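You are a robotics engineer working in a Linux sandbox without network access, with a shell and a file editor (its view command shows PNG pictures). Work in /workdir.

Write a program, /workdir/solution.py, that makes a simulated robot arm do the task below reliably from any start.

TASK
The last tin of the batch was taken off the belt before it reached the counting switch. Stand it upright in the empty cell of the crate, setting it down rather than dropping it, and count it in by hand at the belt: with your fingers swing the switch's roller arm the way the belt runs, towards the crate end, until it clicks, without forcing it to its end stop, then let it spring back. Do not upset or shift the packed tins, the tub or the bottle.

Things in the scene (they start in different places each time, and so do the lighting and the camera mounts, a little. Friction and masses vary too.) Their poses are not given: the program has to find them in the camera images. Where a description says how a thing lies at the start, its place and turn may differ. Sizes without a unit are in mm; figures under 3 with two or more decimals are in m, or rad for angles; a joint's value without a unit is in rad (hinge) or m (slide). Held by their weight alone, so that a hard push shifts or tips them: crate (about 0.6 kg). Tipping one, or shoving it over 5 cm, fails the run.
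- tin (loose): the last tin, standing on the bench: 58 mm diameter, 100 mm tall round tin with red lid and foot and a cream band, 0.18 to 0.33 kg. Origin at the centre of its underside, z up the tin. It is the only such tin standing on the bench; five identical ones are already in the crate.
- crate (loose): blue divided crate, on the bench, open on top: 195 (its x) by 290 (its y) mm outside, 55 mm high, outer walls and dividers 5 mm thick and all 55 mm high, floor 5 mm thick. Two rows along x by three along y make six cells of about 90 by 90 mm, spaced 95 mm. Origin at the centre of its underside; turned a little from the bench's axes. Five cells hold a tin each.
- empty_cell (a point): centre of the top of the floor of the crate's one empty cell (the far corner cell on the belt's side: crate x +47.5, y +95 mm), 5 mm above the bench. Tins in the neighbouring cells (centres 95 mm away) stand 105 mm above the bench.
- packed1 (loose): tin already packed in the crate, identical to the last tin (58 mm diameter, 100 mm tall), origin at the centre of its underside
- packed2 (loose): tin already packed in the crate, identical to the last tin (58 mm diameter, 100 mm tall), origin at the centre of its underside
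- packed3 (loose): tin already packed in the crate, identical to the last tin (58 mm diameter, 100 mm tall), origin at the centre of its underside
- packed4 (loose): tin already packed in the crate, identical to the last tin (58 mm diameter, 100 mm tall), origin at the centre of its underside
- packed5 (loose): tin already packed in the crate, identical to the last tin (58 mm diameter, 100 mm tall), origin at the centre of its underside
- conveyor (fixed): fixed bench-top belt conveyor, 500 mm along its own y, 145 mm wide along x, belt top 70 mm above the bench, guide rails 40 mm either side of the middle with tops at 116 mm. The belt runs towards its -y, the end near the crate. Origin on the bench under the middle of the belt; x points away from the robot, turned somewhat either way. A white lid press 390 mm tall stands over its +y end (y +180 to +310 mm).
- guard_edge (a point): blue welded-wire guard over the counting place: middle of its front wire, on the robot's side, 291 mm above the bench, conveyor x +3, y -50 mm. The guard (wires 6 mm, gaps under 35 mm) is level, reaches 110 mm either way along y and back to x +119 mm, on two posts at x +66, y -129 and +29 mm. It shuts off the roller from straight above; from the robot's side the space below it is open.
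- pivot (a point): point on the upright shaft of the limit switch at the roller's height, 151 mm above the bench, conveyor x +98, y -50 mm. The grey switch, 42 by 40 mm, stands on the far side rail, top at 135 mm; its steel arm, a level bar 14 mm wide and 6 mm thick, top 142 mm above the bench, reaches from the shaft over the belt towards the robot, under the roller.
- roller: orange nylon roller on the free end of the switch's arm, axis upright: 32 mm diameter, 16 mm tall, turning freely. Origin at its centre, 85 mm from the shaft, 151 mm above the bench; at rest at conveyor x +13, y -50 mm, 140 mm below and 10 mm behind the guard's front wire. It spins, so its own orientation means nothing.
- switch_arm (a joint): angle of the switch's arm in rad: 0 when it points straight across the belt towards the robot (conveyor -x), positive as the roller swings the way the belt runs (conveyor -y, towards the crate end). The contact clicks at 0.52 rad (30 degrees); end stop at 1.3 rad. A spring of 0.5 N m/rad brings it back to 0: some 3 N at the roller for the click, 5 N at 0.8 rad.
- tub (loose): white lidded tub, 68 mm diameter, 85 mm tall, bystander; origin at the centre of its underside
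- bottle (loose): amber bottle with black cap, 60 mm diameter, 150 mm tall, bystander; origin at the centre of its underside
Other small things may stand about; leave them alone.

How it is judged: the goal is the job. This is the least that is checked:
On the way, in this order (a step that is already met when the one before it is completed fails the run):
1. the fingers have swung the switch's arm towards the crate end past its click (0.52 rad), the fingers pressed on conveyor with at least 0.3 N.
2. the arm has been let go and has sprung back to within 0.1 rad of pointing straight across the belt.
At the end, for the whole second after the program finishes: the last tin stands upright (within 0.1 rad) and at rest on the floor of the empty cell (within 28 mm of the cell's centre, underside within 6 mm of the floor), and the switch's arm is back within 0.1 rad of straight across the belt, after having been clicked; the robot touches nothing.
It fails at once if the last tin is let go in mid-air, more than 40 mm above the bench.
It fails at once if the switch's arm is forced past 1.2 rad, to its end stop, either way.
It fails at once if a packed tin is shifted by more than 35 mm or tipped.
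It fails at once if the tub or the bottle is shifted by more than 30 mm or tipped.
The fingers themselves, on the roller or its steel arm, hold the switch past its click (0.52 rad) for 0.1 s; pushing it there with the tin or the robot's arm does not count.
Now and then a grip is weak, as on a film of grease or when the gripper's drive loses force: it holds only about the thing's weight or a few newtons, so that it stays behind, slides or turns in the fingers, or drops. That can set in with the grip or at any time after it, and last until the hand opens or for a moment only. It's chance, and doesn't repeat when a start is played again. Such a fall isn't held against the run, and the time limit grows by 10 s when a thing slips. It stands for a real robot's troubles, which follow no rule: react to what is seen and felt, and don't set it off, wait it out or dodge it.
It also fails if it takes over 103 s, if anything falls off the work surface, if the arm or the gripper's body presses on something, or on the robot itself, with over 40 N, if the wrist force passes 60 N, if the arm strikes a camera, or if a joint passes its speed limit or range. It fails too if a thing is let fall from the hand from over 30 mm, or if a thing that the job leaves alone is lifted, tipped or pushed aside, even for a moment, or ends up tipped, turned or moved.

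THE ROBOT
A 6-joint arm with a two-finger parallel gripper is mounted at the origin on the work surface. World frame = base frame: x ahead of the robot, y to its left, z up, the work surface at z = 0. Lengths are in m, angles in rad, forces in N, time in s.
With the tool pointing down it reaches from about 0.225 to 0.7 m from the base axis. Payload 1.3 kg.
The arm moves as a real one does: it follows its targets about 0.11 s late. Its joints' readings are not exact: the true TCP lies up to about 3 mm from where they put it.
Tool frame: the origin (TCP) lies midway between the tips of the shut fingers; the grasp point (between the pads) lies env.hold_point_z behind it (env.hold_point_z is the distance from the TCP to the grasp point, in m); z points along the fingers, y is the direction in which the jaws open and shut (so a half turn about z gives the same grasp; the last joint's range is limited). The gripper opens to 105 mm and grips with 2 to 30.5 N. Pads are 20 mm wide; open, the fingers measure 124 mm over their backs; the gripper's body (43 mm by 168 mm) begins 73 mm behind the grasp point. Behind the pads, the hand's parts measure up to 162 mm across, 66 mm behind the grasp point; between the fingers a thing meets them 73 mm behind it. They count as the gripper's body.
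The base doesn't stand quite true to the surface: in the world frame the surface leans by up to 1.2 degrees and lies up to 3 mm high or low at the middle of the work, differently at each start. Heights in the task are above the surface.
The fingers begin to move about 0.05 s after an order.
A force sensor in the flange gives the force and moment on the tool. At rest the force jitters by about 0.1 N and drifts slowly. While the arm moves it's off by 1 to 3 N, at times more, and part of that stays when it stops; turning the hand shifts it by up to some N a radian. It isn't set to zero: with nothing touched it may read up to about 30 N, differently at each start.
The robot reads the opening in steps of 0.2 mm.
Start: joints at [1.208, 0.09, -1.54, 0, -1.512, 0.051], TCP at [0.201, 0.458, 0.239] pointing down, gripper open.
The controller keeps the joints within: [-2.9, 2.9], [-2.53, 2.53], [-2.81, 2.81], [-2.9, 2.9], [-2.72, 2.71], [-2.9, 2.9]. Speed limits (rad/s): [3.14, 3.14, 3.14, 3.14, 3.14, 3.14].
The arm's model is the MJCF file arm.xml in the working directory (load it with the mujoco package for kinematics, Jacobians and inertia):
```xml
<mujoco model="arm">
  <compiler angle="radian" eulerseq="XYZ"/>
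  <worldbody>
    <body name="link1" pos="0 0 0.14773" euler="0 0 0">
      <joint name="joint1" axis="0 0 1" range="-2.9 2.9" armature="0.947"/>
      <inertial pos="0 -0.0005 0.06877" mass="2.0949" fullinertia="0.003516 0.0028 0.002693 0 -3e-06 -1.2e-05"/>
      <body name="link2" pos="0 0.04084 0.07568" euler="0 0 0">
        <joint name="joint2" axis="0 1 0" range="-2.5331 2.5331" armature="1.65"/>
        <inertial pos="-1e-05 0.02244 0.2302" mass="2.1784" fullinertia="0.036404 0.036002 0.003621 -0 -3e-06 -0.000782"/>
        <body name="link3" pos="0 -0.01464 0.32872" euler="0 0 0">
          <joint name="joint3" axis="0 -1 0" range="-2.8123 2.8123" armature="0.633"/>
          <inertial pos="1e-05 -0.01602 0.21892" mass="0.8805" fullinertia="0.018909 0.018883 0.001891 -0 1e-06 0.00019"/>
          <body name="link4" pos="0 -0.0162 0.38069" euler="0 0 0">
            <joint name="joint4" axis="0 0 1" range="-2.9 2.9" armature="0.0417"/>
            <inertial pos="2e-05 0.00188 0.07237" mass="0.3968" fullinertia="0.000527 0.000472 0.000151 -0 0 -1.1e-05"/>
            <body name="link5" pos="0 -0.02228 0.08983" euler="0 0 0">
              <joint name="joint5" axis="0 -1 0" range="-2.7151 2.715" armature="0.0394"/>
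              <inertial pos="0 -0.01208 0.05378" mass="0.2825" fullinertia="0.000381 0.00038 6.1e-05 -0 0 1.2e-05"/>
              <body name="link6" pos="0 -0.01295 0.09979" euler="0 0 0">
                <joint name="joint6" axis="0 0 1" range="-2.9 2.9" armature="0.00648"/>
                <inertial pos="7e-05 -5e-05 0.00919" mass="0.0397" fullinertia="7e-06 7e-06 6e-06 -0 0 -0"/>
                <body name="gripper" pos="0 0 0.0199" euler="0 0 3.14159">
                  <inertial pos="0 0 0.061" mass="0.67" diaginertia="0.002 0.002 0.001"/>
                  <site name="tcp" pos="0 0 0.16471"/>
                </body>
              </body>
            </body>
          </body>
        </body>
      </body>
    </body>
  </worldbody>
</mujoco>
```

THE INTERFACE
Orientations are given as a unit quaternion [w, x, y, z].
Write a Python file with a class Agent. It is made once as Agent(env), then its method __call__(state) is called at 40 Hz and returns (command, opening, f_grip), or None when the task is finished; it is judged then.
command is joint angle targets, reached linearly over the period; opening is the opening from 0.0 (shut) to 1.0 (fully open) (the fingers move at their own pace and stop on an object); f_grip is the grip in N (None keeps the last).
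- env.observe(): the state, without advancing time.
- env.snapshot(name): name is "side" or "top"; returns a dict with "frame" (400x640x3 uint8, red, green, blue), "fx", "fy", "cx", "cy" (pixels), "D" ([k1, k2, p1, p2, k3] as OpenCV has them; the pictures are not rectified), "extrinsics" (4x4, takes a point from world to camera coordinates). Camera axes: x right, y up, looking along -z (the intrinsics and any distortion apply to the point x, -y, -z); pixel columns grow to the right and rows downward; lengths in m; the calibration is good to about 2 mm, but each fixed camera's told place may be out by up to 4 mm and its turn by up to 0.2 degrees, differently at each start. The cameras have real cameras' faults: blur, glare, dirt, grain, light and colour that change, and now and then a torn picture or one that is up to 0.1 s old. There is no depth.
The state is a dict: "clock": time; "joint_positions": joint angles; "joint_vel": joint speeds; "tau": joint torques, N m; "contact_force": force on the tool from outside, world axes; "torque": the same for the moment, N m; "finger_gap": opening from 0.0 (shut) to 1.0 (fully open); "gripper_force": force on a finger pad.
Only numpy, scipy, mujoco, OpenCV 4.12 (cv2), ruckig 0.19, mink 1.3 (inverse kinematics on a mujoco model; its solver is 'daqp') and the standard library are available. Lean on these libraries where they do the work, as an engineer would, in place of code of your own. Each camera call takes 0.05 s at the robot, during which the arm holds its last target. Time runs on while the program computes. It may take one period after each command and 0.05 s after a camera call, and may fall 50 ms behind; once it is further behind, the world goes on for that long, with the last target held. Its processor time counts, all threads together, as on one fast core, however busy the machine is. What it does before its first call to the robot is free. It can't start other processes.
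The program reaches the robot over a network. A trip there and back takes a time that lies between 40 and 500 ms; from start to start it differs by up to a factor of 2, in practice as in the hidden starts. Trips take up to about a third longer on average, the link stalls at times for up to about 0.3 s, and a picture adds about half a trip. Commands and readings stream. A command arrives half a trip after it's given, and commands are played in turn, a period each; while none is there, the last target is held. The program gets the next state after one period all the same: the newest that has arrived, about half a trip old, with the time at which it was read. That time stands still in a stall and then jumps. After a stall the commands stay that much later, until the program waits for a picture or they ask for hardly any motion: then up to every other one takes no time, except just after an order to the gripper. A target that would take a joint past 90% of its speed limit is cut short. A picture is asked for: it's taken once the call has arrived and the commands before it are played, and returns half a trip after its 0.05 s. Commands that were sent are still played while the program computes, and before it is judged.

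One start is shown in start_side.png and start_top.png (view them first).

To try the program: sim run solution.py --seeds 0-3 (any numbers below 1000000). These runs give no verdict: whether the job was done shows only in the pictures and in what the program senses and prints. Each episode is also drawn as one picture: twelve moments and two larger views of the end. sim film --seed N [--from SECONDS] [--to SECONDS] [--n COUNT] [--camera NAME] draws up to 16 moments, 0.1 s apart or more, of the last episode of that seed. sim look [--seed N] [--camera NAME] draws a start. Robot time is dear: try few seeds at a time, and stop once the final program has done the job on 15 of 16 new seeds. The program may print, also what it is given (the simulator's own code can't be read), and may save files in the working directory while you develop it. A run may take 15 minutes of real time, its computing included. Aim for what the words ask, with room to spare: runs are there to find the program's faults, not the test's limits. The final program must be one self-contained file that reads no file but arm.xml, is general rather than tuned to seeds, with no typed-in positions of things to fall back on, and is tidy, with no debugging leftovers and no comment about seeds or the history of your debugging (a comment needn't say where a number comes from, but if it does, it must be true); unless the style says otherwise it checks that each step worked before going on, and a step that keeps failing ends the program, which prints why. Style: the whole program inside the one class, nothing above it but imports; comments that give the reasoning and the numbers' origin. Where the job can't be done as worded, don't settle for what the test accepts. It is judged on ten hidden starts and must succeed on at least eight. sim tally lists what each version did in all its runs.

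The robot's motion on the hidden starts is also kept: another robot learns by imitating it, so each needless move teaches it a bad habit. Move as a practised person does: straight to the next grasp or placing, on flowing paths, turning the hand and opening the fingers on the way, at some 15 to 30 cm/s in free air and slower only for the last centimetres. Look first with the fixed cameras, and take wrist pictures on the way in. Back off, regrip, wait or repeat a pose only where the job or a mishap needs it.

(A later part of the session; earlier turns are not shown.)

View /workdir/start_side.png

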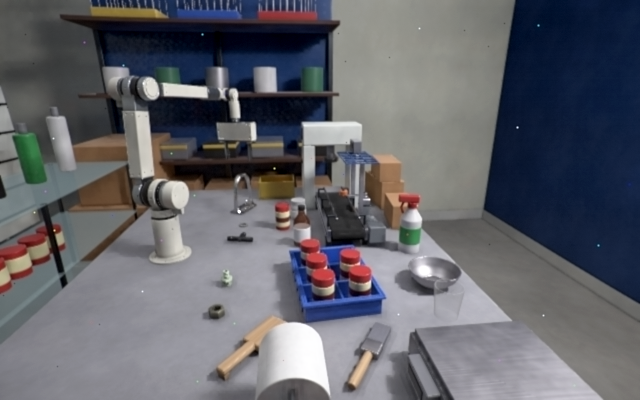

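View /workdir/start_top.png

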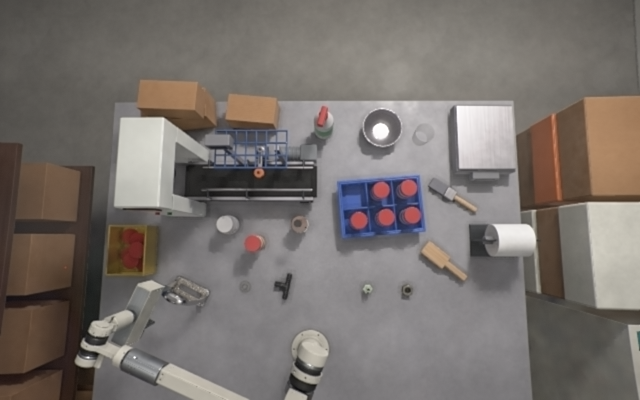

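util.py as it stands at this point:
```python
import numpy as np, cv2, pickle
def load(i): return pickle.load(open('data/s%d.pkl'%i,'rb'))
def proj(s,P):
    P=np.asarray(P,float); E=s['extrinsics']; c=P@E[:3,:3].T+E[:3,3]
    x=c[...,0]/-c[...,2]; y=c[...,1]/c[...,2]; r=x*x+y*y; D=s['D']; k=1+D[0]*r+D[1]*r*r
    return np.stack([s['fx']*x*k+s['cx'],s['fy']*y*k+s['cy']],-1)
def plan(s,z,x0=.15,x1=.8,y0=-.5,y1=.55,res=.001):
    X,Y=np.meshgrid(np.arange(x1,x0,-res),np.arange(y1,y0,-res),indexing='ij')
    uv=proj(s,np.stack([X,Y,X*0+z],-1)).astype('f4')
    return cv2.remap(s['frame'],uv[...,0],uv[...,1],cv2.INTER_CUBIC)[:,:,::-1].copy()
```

```bash
cd /workdir; cat > per.py <<'E'
import cv2
import numpy as np
from scipy import ndimage, optimize

class Agent:
    RES = 0.002
    PLAN_X = np.arange(0.05, 0.85, RES)
    PLAN_Y = np.arange(-0.60, 0.60, RES)

    @staticmethod
    def project(shot, points):
        """Pixel (column, row) of world points, with the lens's distortion."""
        ext = shot["extrinsics"]
        cam = points @ ext[:3, :3].T + ext[:3, 3]
        x, y = -cam[..., 0] / cam[..., 2], cam[..., 1] / cam[..., 2]
        k1, k2, p1, p2, k3 = shot["D"]
        r2 = x * x + y * y
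        gain = 1 + r2 * (k1 + r2 * (k2 + r2 * k3))
        u = x * gain + 2 * p1 * x * y + p2 * (r2 + 2 * x * x)
        v = y * gain + 2 * p2 * x * y + p1 * (r2 + 2 * y * y)
        return shot["fx"] * u + shot["cx"], shot["fy"] * v + shot["cy"]

    def sample(self, shot, image, points):
        u, v = self.project(shot, points)
        return ndimage.map_coordinates(image, [v, u], order=1, mode="nearest")

    def plan(self, shot, image, z):
        x, y = np.meshgrid(self.PLAN_X, self.PLAN_Y, indexing="ij")
        u, v = self.project(shot, np.stack([x, y, np.full_like(x, z)], -1))
        return cv2.remap(image, u.astype("f4"), v.astype("f4"), cv2.INTER_LINEAR, borderMode=cv2.BORDER_REPLICATE)

    def prep(self, shot):
        shot = dict(shot)
        r, g, b = cv2.split(cv2.GaussianBlur(shot["frame"].astype("f4"), (0, 0), 0.6))
        level = np.maximum(np.maximum(r, g), b) + 15
        shot["red"] = np.clip((r - g - abs(g - b)) / level / 0.25, 0, 1)
        shot["rawred"] = (r - g - abs(g - b)) / level
        shot["orange"] = np.clip(np.minimum(r - g, 2 * (g - b)) / level, 0, 1)
        shot["warm"] = (r - (g + b) / 2) / level
        shot["blue"] = (b - (r + g) / 2) / level
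        shot["grey"] = np.log((r + g + b) / 3 + 15)
        shot["eye"] = np.linalg.inv(shot["extrinsics"])[:3, 3]
        return shot

    @staticmethod
    def to_world(frame, points):
        x, y, turn = frame
        c, s = np.cos(turn), np.sin(turn)
        return np.asarray(points) @ np.array([[c, s, 0], [-s, c, 0], [0, 0, 1]]) + [x, y, 0]

    def ring_mean(self, view, inner, outer):
        n = int(outer / self.RES) + 1
        radius = np.hypot(*np.mgrid[-n:n + 1, -n:n + 1]) * self.RES
        kernel = ((radius >= inner) & (radius <= outer)).astype("f4")
        return cv2.filter2D(view, -1, kernel / kernel.sum())

    def peaks(self, score, least, count):
        top = (score >= cv2.dilate(score, np.ones((25, 25)))) & (score > least)
        cells = sorted(np.argwhere(top), key=lambda c: -score[tuple(c)])[:count]
        return [(np.array([self.PLAN_X[i], self.PLAN_Y[j]]), score[i, j]) for i, j in cells]

    def discs(self, shot, colour, z, radius, least, count):
        view = self.plan(shot, shot[colour], z)
        return self.peaks(self.ring_mean(view, 0, radius) - self.ring_mean(view, radius + 0.002, radius + 0.012), least, count)

    @staticmethod
    def refine(score, start, steps):
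        simplex = np.vstack([start, start + np.diag(steps)])
        fit = optimize.minimize(lambda p: -score(p), start, method="Nelder-Mead",
                                options=dict(initial_simplex=simplex, xatol=3e-4, fatol=1e-3))
        return fit.x, -fit.fun

    def find_conveyor(self, shot):
        along = np.linspace(-1, 1, 30)[:, None]
        rails = np.vstack([[x, -0.05, 0.113] + along * [0, 0.17, 0] for x in (-0.043, 0.043)])
        long_wires = np.vstack([[x, -0.05, 0.291] + along * [0, 0.11, 0] for x in np.linspace(0.003, 0.119, 4)])
        cross_wires = np.vstack([[0.061, y, 0.291] + along[::2] * [0.058, 0, 0] for y in np.linspace(-0.16, 0.06, 7)])
        def ridge(frame, colour, points, side):
            a, b, c = self.sample(shot, shot[colour], self.to_world(frame, np.stack([points - side, points, points + side])))
            return np.mean(b - (a + c) / 2)
        def score(frame):
            return (ridge(frame, "grey", rails, [0.009, 0, 0]) / 5 + ridge(frame, "blue", long_wires, [0.012, 0, 0])
                    + ridge(frame, "blue", cross_wires, [0, 0.012, 0]))
        def about(roller, turn):
            return np.r_[self.to_world([*roller, turn], [-0.013, 0.05, 0])[:2], turn]
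        rollers = self.discs(shot, "orange", 0.153, 0.016, 0.03, 8)
        out=sorted([(score(about(xy,t)),xy,t,s) for xy,s in rollers for t in np.arange(-.8,.8,.03)],key=lambda a:-a[0])
        _,xy,t,s=out[0]
        (t,),sc=self.refine(lambda p:score(about(xy,p[0])),np.array([t]),[.02])
        f=about(xy,t)
        f2,sc2=self.refine(score,f,[.003,.003,.02])
        print(' conv',f.round(3),'sc %.2f %.2f other %.2f orange %.2f'%(sc,sc2,max(o[0] for o in out if o[1] is not xy),s),[round(float(r[1]),2) for r in rollers[:3]],(self.to_world([0,0,-t],np.r_[(f2-f)[:2],0])*1000).round(1),round(f2[2]-t,3))
        return f

    def find_crate(self, shot):
        mask = (self.plan(shot, shot["blue"], 0.055) > 0.22).astype("u1")
        mask = cv2.morphologyEx(mask, cv2.MORPH_OPEN, np.ones((3, 3)))
        outlines, _ = cv2.findContours(mask, cv2.RETR_EXTERNAL, cv2.CHAIN_APPROX_SIMPLE)
        (j, i), size, angle = cv2.minAreaRect(max(outlines, key=cv2.contourArea))
        turn = (np.radians(-angle) + np.pi / 4) % (np.pi / 2) - np.pi / 4
        start = np.array([self.PLAN_X[0] + i * self.RES, self.PLAN_Y[0] + j * self.RES, turn])
        half = np.array([0.0975, 0.145, 0])
        eye = self.to_world([0, 0, -turn], shot["eye"] - [*start[:2], 0])
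        edge, out = [], []
        for n in np.array([[1, 0, 0], [-1, 0, 0], [0, 1, 0], [0, -1, 0]]):
            z = 0 if (eye - n * half) @ n > 0 else 0.055
            for s in np.linspace(-0.9, 0.9, 30):
                edge.append(half * (n + s * np.cross(n, [0, 0, 1])) + [0, 0, z])
                out.append(0.003 * n)
        pairs = np.stack([np.subtract(edge, out), np.add(edge, out)])
        def score(frame):
            a, b = self.sample(shot, shot["blue"], self.to_world(frame, pairs))
            return np.mean(np.maximum(a - b,0))
        f, sc = self.refine(score, start, [0.003, 0.003, 0.02])
        print(' crate',f.round(4),round(sc,2),(np.array(size)*2).round(),(f-start).round(3))
        return f

    def roundness(self, shot, z, radius):
        view = cv2.GaussianBlur(self.plan(shot, shot["grey"], z), (0, 0), 1)
        gx, gy = np.gradient(view)
        power = gx * gx + gy * gy + 0.01 ** 2
        n = int(radius / self.RES) + 3
        x, y = np.mgrid[-n:n + 1, -n:n + 1] * self.RES
        rim = abs(np.hypot(x, y) - radius) < 0.003
        twice = 2 * np.arctan2(y, x)
        return (cv2.filter2D((gx * gx - gy * gy) / power, -1, rim * np.cos(twice))
                + cv2.filter2D(2 * gx * gy / power, -1, rim * np.sin(twice))) / rim.sum()
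E
cat > t1.py <<'E'
from util import *
import per,time
A=per.Agent(); ims=[];cs=[]
for i in range(12):
  d=load(i); print(i)
  for k in (1,0):
    t=time.time()
    s=A.prep(d['top'][k]); f=A.find_conveyor(s); c=A.find_crate(s)
    L=A.discs(s,'red',.09,.029,.3,10); R=A.peaks(A.roundness(s,.085,.032),.15,12)
  print(' lids',[(p.round(3).tolist(),round(float(v),2)) for p,v in L])
  R=[r for r in R if min(np.linalg.norm(r[0]-l[0]) for l in L)>.04]
  print(' round',[(p.round(3).tolist(),round(float(v),2)) for p,v in R],time.time()-t)
  row=[]
  for z in(.39,.291,.07):
    X,Y=np.meshgrid(np.arange(.2,-.2,-.001),np.arange(.35,-.3,-.001),indexing='ij')
    u,v=A.project(s,A.to_world(f,np.stack([X,Y,X*0+z],-1)))
    row.append(cv2.remap(s['frame'],u.astype('f4'),v.astype('f4'),cv2.INTER_CUBIC)[:,:,::-1].astype(float))
  cs.append(row)
m=np.mean(cs,0).astype('u1'); o=[]
for set_ in (m,np.array(cs[6]).astype('u1'),np.array(cs[3]).astype('u1')):
  for im in set_: im[::50,::4]=(0,255,255); im[::4,::50]=(0,255,255)
  o.append(np.hstack(set_))
cv2.imwrite('z.png',np.vstack(o))
E
python t1.py
```

View /workdir/z.png

```text
0
 conv [0.548 0.271 0.317] sc 0.10 0.12 other 0.02 orange 0.16 [0.16, 0.08, 0.05] [ 3.3 -5.   0. ] -0.004
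 crate [ 0.5273 -0.3121  0.0873] 0.07 [220. 316.] [ 0.005  0.005 -0.   ]
 conv [0.548 0.271 0.317] sc 0.10 0.12 other 0.02 orange 0.16 [0.16, 0.08, 0.05] [ 3.3 -5.   0. ] -0.004
 crate [ 0.5274 -0.312   0.0862] 0.07 [220. 317.] [0.005 0.005 0.001]
 lids [([0.468, -0.228], 0.9), ([0.48, -0.322], 0.88), ([0.484, -0.41], 0.86), ([0.562, -0.318], 0.85), ([0.582, -0.414], 0.84), ([0.524, -0.034], 0.81), ([0.848, -0.06], 0.71)]
 round [([0.39, 0.328], 0.91), ([0.306, 0.568], 0.64), ([0.226, -0.344], 0.62), ([0.81, -0.232], 0.6), ([0.718, 0.102], 0.59), ([0.556, -0.228], 0.56)] 0.21895408630371094
1
 conv [ 0.587  0.36  -0.234] sc 0.02 0.02 other 0.01 orange 0.16 [0.16, 0.11, 0.1] [ 3.2 -2.5  0. ] -0.017
 crate [ 0.4688 -0.3593 -0.0399] 0.07 [319. 224.] [ 0.005  0.004 -0.001]
 conv [ 0.587  0.36  -0.234] sc 0.02 0.02 other 0.01 orange 0.16 [0.16, 0.1, 0.1] [ 3.2 -2.6  0. ] -0.017
 crate [ 0.4688 -0.3594 -0.0401] 0.07 [319. 224.] [ 0.005  0.004 -0.001]
 lids [([0.426, -0.266], 0.89), ([0.412, -0.364], 0.88), ([0.514, -0.368], 0.86), ([0.414, -0.464], 0.86), ([0.506, -0.456], 0.86), ([0.442, 0.212], 0.69)]
 round [([0.42, 0.008], 0.93), ([0.22, -0.336], 0.66), ([0.838, -0.048], 0.61), ([0.754, -0.208], 0.6), ([0.514, -0.266], 0.59), ([0.386, 0.118], 0.58), ([0.228, -0.198], 0.54)] 0.1902623176574707
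2
 conv [ 0.587  0.209 -0.087] sc 0.04 0.16 other 0.02 orange 0.17 [0.17, 0.11, 0.09] [  7.9 -12.8   0. ] -0.029
 crate [ 0.5172 -0.2717 -0.1824] 0.08 [311. 214.] [0.009 0.005 0.003]
 conv [ 0.47  -0.11  -0.185] sc 0.06 0.09 other 0.03 orange 0.05 [0.18, 0.11, 0.08] [-6.1  3.   0. ] -0.035
 crate [ 0.5041 -0.2693 -0.175 ] 0.08 [310. 214.] [-0.004  0.007  0.004]
 lids [([0.468, -0.268], 0.88), ([0.442, -0.36], 0.86), ([0.478, -0.17], 0.85), ([0.538, -0.376], 0.83), ([0.554, -0.286], 0.83), ([0.458, 0.134], 0.63)]
 round [([0.454, 0.284], 0.88), ([0.232, -0.346], 0.58), ([0.382, -0.008], 0.54), ([0.786, -0.28], 0.53), ([0.43, -0.6], 0.52), ([0.396, 0.042], 0.51)] 0.1984093189239502
3
 conv [0.567 0.235 0.259] sc 0.05 0.06 other 0.02 orange 0.17 [0.17, 0.13, 0.08] [ 0.6 -1.8  0. ] -0.001
 crate [ 0.5913 -0.2262 -0.1315] 0.07 [313. 227.] [-0.005  0.007  0.01 ]
 conv [0.567 0.237 0.26 ] sc 0.05 0.06 other 0.02 orange 0.17 [0.17, 0.14, 0.08] [ 0.1 -3.7  0. ] -0.001
 crate [ 0.5947 -0.2268 -0.0925] 0.07 [312. 227.] [-0.001  0.007  0.047]
 lids [([0.566, -0.132], 0.92), ([0.546, -0.224], 0.9), ([0.536, -0.326], 0.89), ([0.638, -0.234], 0.88), ([0.628, -0.332], 0.88), ([0.444, 0.19], 0.72), ([0.82, -0.092], 0.5)]
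 round [([0.42, 0.308], 0.92), ([0.788, -0.218], 0.68), ([0.224, -0.344], 0.66), ([0.354, -0.004], 0.56), ([0.652, 0.364], 0.54), ([0.372, -0.6], 0.53)] 0.1955859661102295
4
 conv [ 0.336 -0.321 -0.578] sc 0.03 0.03 other 0.03 orange 0.05 [0.17, 0.15, 0.14] [-0.7 -2.7  0. ] 0.014
 crate [ 0.4662 -0.2927  0.1791] 0.08 [217. 308.] [ 0.004  0.005 -0.003]
 conv [ 0.336 -0.321 -0.567] sc 0.03 0.03 other 0.03 orange 0.05 [0.18, 0.15, 0.15] [-0.2 -2.5  0. ] 0.003
 crate [ 0.4662 -0.2928  0.1797] 0.08 [218. 309.] [ 0.004  0.005 -0.001]
 lids [([0.398, -0.218], 0.88), ([0.502, -0.288], 0.86), ([0.432, -0.402], 0.86), ([0.412, -0.304], 0.85), ([0.524, -0.386], 0.83), ([0.504, -0.064], 0.78), ([0.848, -0.082], 0.6), ([0.618, 0.27], 0.35)]
 round [([0.404, 0.256], 0.86), ([0.368, -0.598], 0.64), ([0.564, -0.054], 0.62), ([0.802, -0.252], 0.6), ([0.796, -0.07], 0.59), ([0.768, 0.226], 0.55), ([0.422, -0.6], 0.54)] 0.2038438320159912
5
 conv [0.561 0.262 0.2  ] sc 0.05 0.13 other 0.00 orange 0.12 [0.12, 0.03] [ 6.3 -8.2  0. ] -0.012
 crate [ 0.4809 -0.2216 -0.1893] 0.06 [325. 229.] [0.007 0.002 0.003]
 conv [0.561 0.262 0.2  ] sc 0.05 0.13 other 0.00 orange 0.12 [0.12, 0.03] [ 6.3 -8.2  0. ] -0.011
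 crate [ 0.481  -0.2216 -0.1902] 0.06 [325. 229.] [0.007 0.002 0.001]
 lids [([0.448, -0.12], 0.88), ([0.404, -0.304], 0.87), ([0.504, -0.322], 0.87), ([0.52, -0.238], 0.87), ([0.426, -0.218], 0.87), ([0.39, 0.336], 0.63), ([0.594, 0.232], 0.32), ([0.596, 0.232], 0.32), ([0.598, 0.232], 0.32)]
 round [([0.426, 0.188], 0.96), ([0.402, 0.272], 0.71), ([0.742, -0.23], 0.59), ([0.222, -0.342], 0.57), ([0.526, -0.154], 0.57), ([0.586, -0.476], 0.55), ([0.456, -0.032], 0.54)] 0.14011764526367188
6
 conv [ 0.284  0.624 -0.027] sc 0.03 0.04 other 0.02 orange 0.13 [0.19, 0.13, 0.07] [ 0.6 -2.8  0. ] 0.031
 crate [ 0.6426 -0.1933 -0.0629] 0.08 [307. 214.] [-0.006  0.006  0.004]
 conv [0.281 0.626 0.033] sc 0.04 0.04 other 0.02 orange 0.11 [0.18, 0.11, 0.08] [-9.9 -5.1  0. ] 0.085
 crate [ 0.6419 -0.1933 -0.0655] 0.08 [307. 214.] [-0.006  0.006  0.002]
 lids [([0.61, -0.102], 0.83), ([0.594, -0.2], 0.82), ([0.596, -0.296], 0.81), ([0.698, -0.208], 0.81), ([0.684, -0.292], 0.74), ([0.596, 0.214], 0.47), ([0.418, 0.182], 0.43)]
 round [([0.324, 0.312], 0.82), ([0.436, -0.596], 0.64), ([0.374, -0.596], 0.64), ([0.61, -0.44], 0.63), ([0.452, 0.422], 0.57), ([0.228, -0.34], 0.55), ([0.438, 0.044], 0.54)] 0.20082306861877441
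7
 conv [ 0.613  0.29  -0.037] sc 0.08 0.17 other 0.03 orange 0.16 [0.16, 0.15, 0.11] [7.7 2.6 0. ] -0.034
 crate [ 0.529  -0.219   0.1295] 0.08 [218. 309.] [-0.004  0.005  0.001]
 conv [ 0.613  0.292 -0.036] sc 0.08 0.17 other 0.02 orange 0.16 [0.16, 0.15, 0.11] [7.9 1.3 0. ] -0.035
 crate [ 0.529  -0.219   0.1279] 0.08 [218. 309.] [-0.004  0.005 -0.001]
 lids [([0.472, -0.138], 0.89), ([0.58, -0.224], 0.88), ([0.504, -0.326], 0.88), ([0.592, -0.314], 0.87), ([0.494, -0.228], 0.87), ([0.848, -0.076], 0.76), ([0.518, -0.006], 0.57)]
 round [([0.42, 0.298], 0.97), ([0.756, -0.252], 0.82), ([0.22, -0.344], 0.66), ([0.434, 0.164], 0.62), ([0.354, 0.274], 0.61), ([0.43, -0.596], 0.61), ([0.546, -0.122], 0.58)] 0.19453716278076172
8
 conv [ 0.52   0.247 -0.367] sc 0.05 0.19 other 0.03 orange 0.08 [0.14, 0.12, 0.1] [-10.2   0.    0. ] 0.068
 crate [ 0.5208 -0.2939 -0.0619] 0.07 [315. 217.] [ 0.006  0.004 -0.003]
 conv [ 0.52   0.247 -0.367] sc 0.05 0.19 other 0.03 orange 0.08 [0.15, 0.12, 0.1] [-10.8   4.3   0. ] 0.07
 crate [ 0.5208 -0.294  -0.0614] 0.07 [315. 217.] [ 0.006  0.004 -0.002]
 lids [([0.566, -0.308], 0.88), ([0.464, -0.208], 0.87), ([0.462, -0.298], 0.86), ([0.456, -0.394], 0.85), ([0.552, -0.402], 0.83), ([0.344, 0.32], 0.63), ([0.848, -0.06], 0.47)]
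 round [([0.43, -0.08], 0.96), ([0.228, -0.338], 0.66), ([0.43, -0.598], 0.6), ([0.304, 0.124], 0.59), ([0.81, -0.216], 0.58), ([0.572, -0.184], 0.57), ([0.366, -0.594], 0.56)] 0.20174479484558105
9
 conv [0.29  0.632 0.023] sc 0.03 0.03 other 0.02 orange 0.08 [0.1, 0.08, 0.08] [-7.6 -3.2  0. ] 0.034
 crate [ 0.5161 -0.1964  0.1569] 0.06 [212. 313.] [ 0.004  0.005 -0.012]
 conv [0.29  0.632 0.025] sc 0.03 0.03 other 0.02 orange 0.07 [0.09, 0.07, 0.07] [1.2 3.7 0. ] -0.055
 crate [ 0.5166 -0.1969  0.1623] 0.06 [212. 314.] [ 0.004  0.004 -0.003]
 lids [([0.454, -0.11], 0.88), ([0.464, -0.208], 0.88), ([0.556, -0.192], 0.87), ([0.476, -0.306], 0.85), ([0.57, -0.286], 0.84), ([0.37, 0.286], 0.57)]
 round [([0.466, 0.008], 0.88), ([0.77, -0.254], 0.59), ([0.638, 0.1], 0.53), ([0.238, -0.344], 0.52), ([0.6, -0.424], 0.48), ([0.32, 0.56], 0.47), ([0.386, 0.182], 0.47)] 0.20353984832763672
10
 conv [ 0.562  0.247 -0.402] sc 0.03 0.04 other 0.03 orange 0.10 [0.14, 0.11, 0.1] [ 0.9 -0.9  0. ] 0.028
 crate [ 0.433  -0.2219  0.1101] 0.07 [221. 316.] [ 0.009 -0.004 -0.014]
 conv [0.293 0.632 0.006] sc 0.03 0.04 other 0.03 orange 0.14 [0.14, 0.11, 0.09] [1.3 3.3 0. ] -0.023
 crate [ 0.4294 -0.2221  0.1287] 0.07 [221. 316.] [ 0.005 -0.004  0.004]
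 lids [([0.372, -0.222], 0.91), ([0.364, -0.132], 0.9), ([0.466, -0.208], 0.9), ([0.386, -0.312], 0.89), ([0.484, -0.302], 0.88), ([0.422, 0.338], 0.58), ([0.568, 0.208], 0.5), ([0.296, 0.13], 0.31)]
 round [([0.41, 0.194], 0.94), ([0.226, -0.346], 0.63), ([0.46, -0.126], 0.6), ([0.774, -0.268], 0.59), ([0.702, 0.244], 0.58)] 0.20562314987182617
11
 conv [0.567 0.202 0.127] sc 0.05 0.11 other 0.01 orange 0.14 [0.14, 0.06, 0.06] [ 7.8 -1.4  0. ] -0.036
 crate [ 0.559  -0.2195 -0.136 ] 0.05 [308. 206.] [-0.002  0.012 -0.002]
 conv [0.57  0.204 0.099] sc 0.08 0.11 other 0.01 orange 0.11 [0.11, 0.06, 0.06] [ 4.2 -3.2  0. ] -0.01
 crate [ 0.5552 -0.2388 -0.1502] 0.05 [304. 210.] [-0.006 -0.007 -0.008]
 lids [([0.434, 0.186], 0.86), ([0.504, -0.32], 0.85), ([0.526, -0.132], 0.85), ([0.516, -0.226], 0.84), ([0.596, -0.336], 0.81), ([0.612, -0.244], 0.79), ([0.848, -0.084], 0.67)]
 round [([0.812, -0.066], 0.64), ([0.762, -0.244], 0.59), ([0.29, 0.18], 0.58), ([0.426, -0.598], 0.56), ([0.344, 0.206], 0.54), ([0.424, 0.054], 0.54), ([0.368, -0.6], 0.53)] 0.20232129096984863
```

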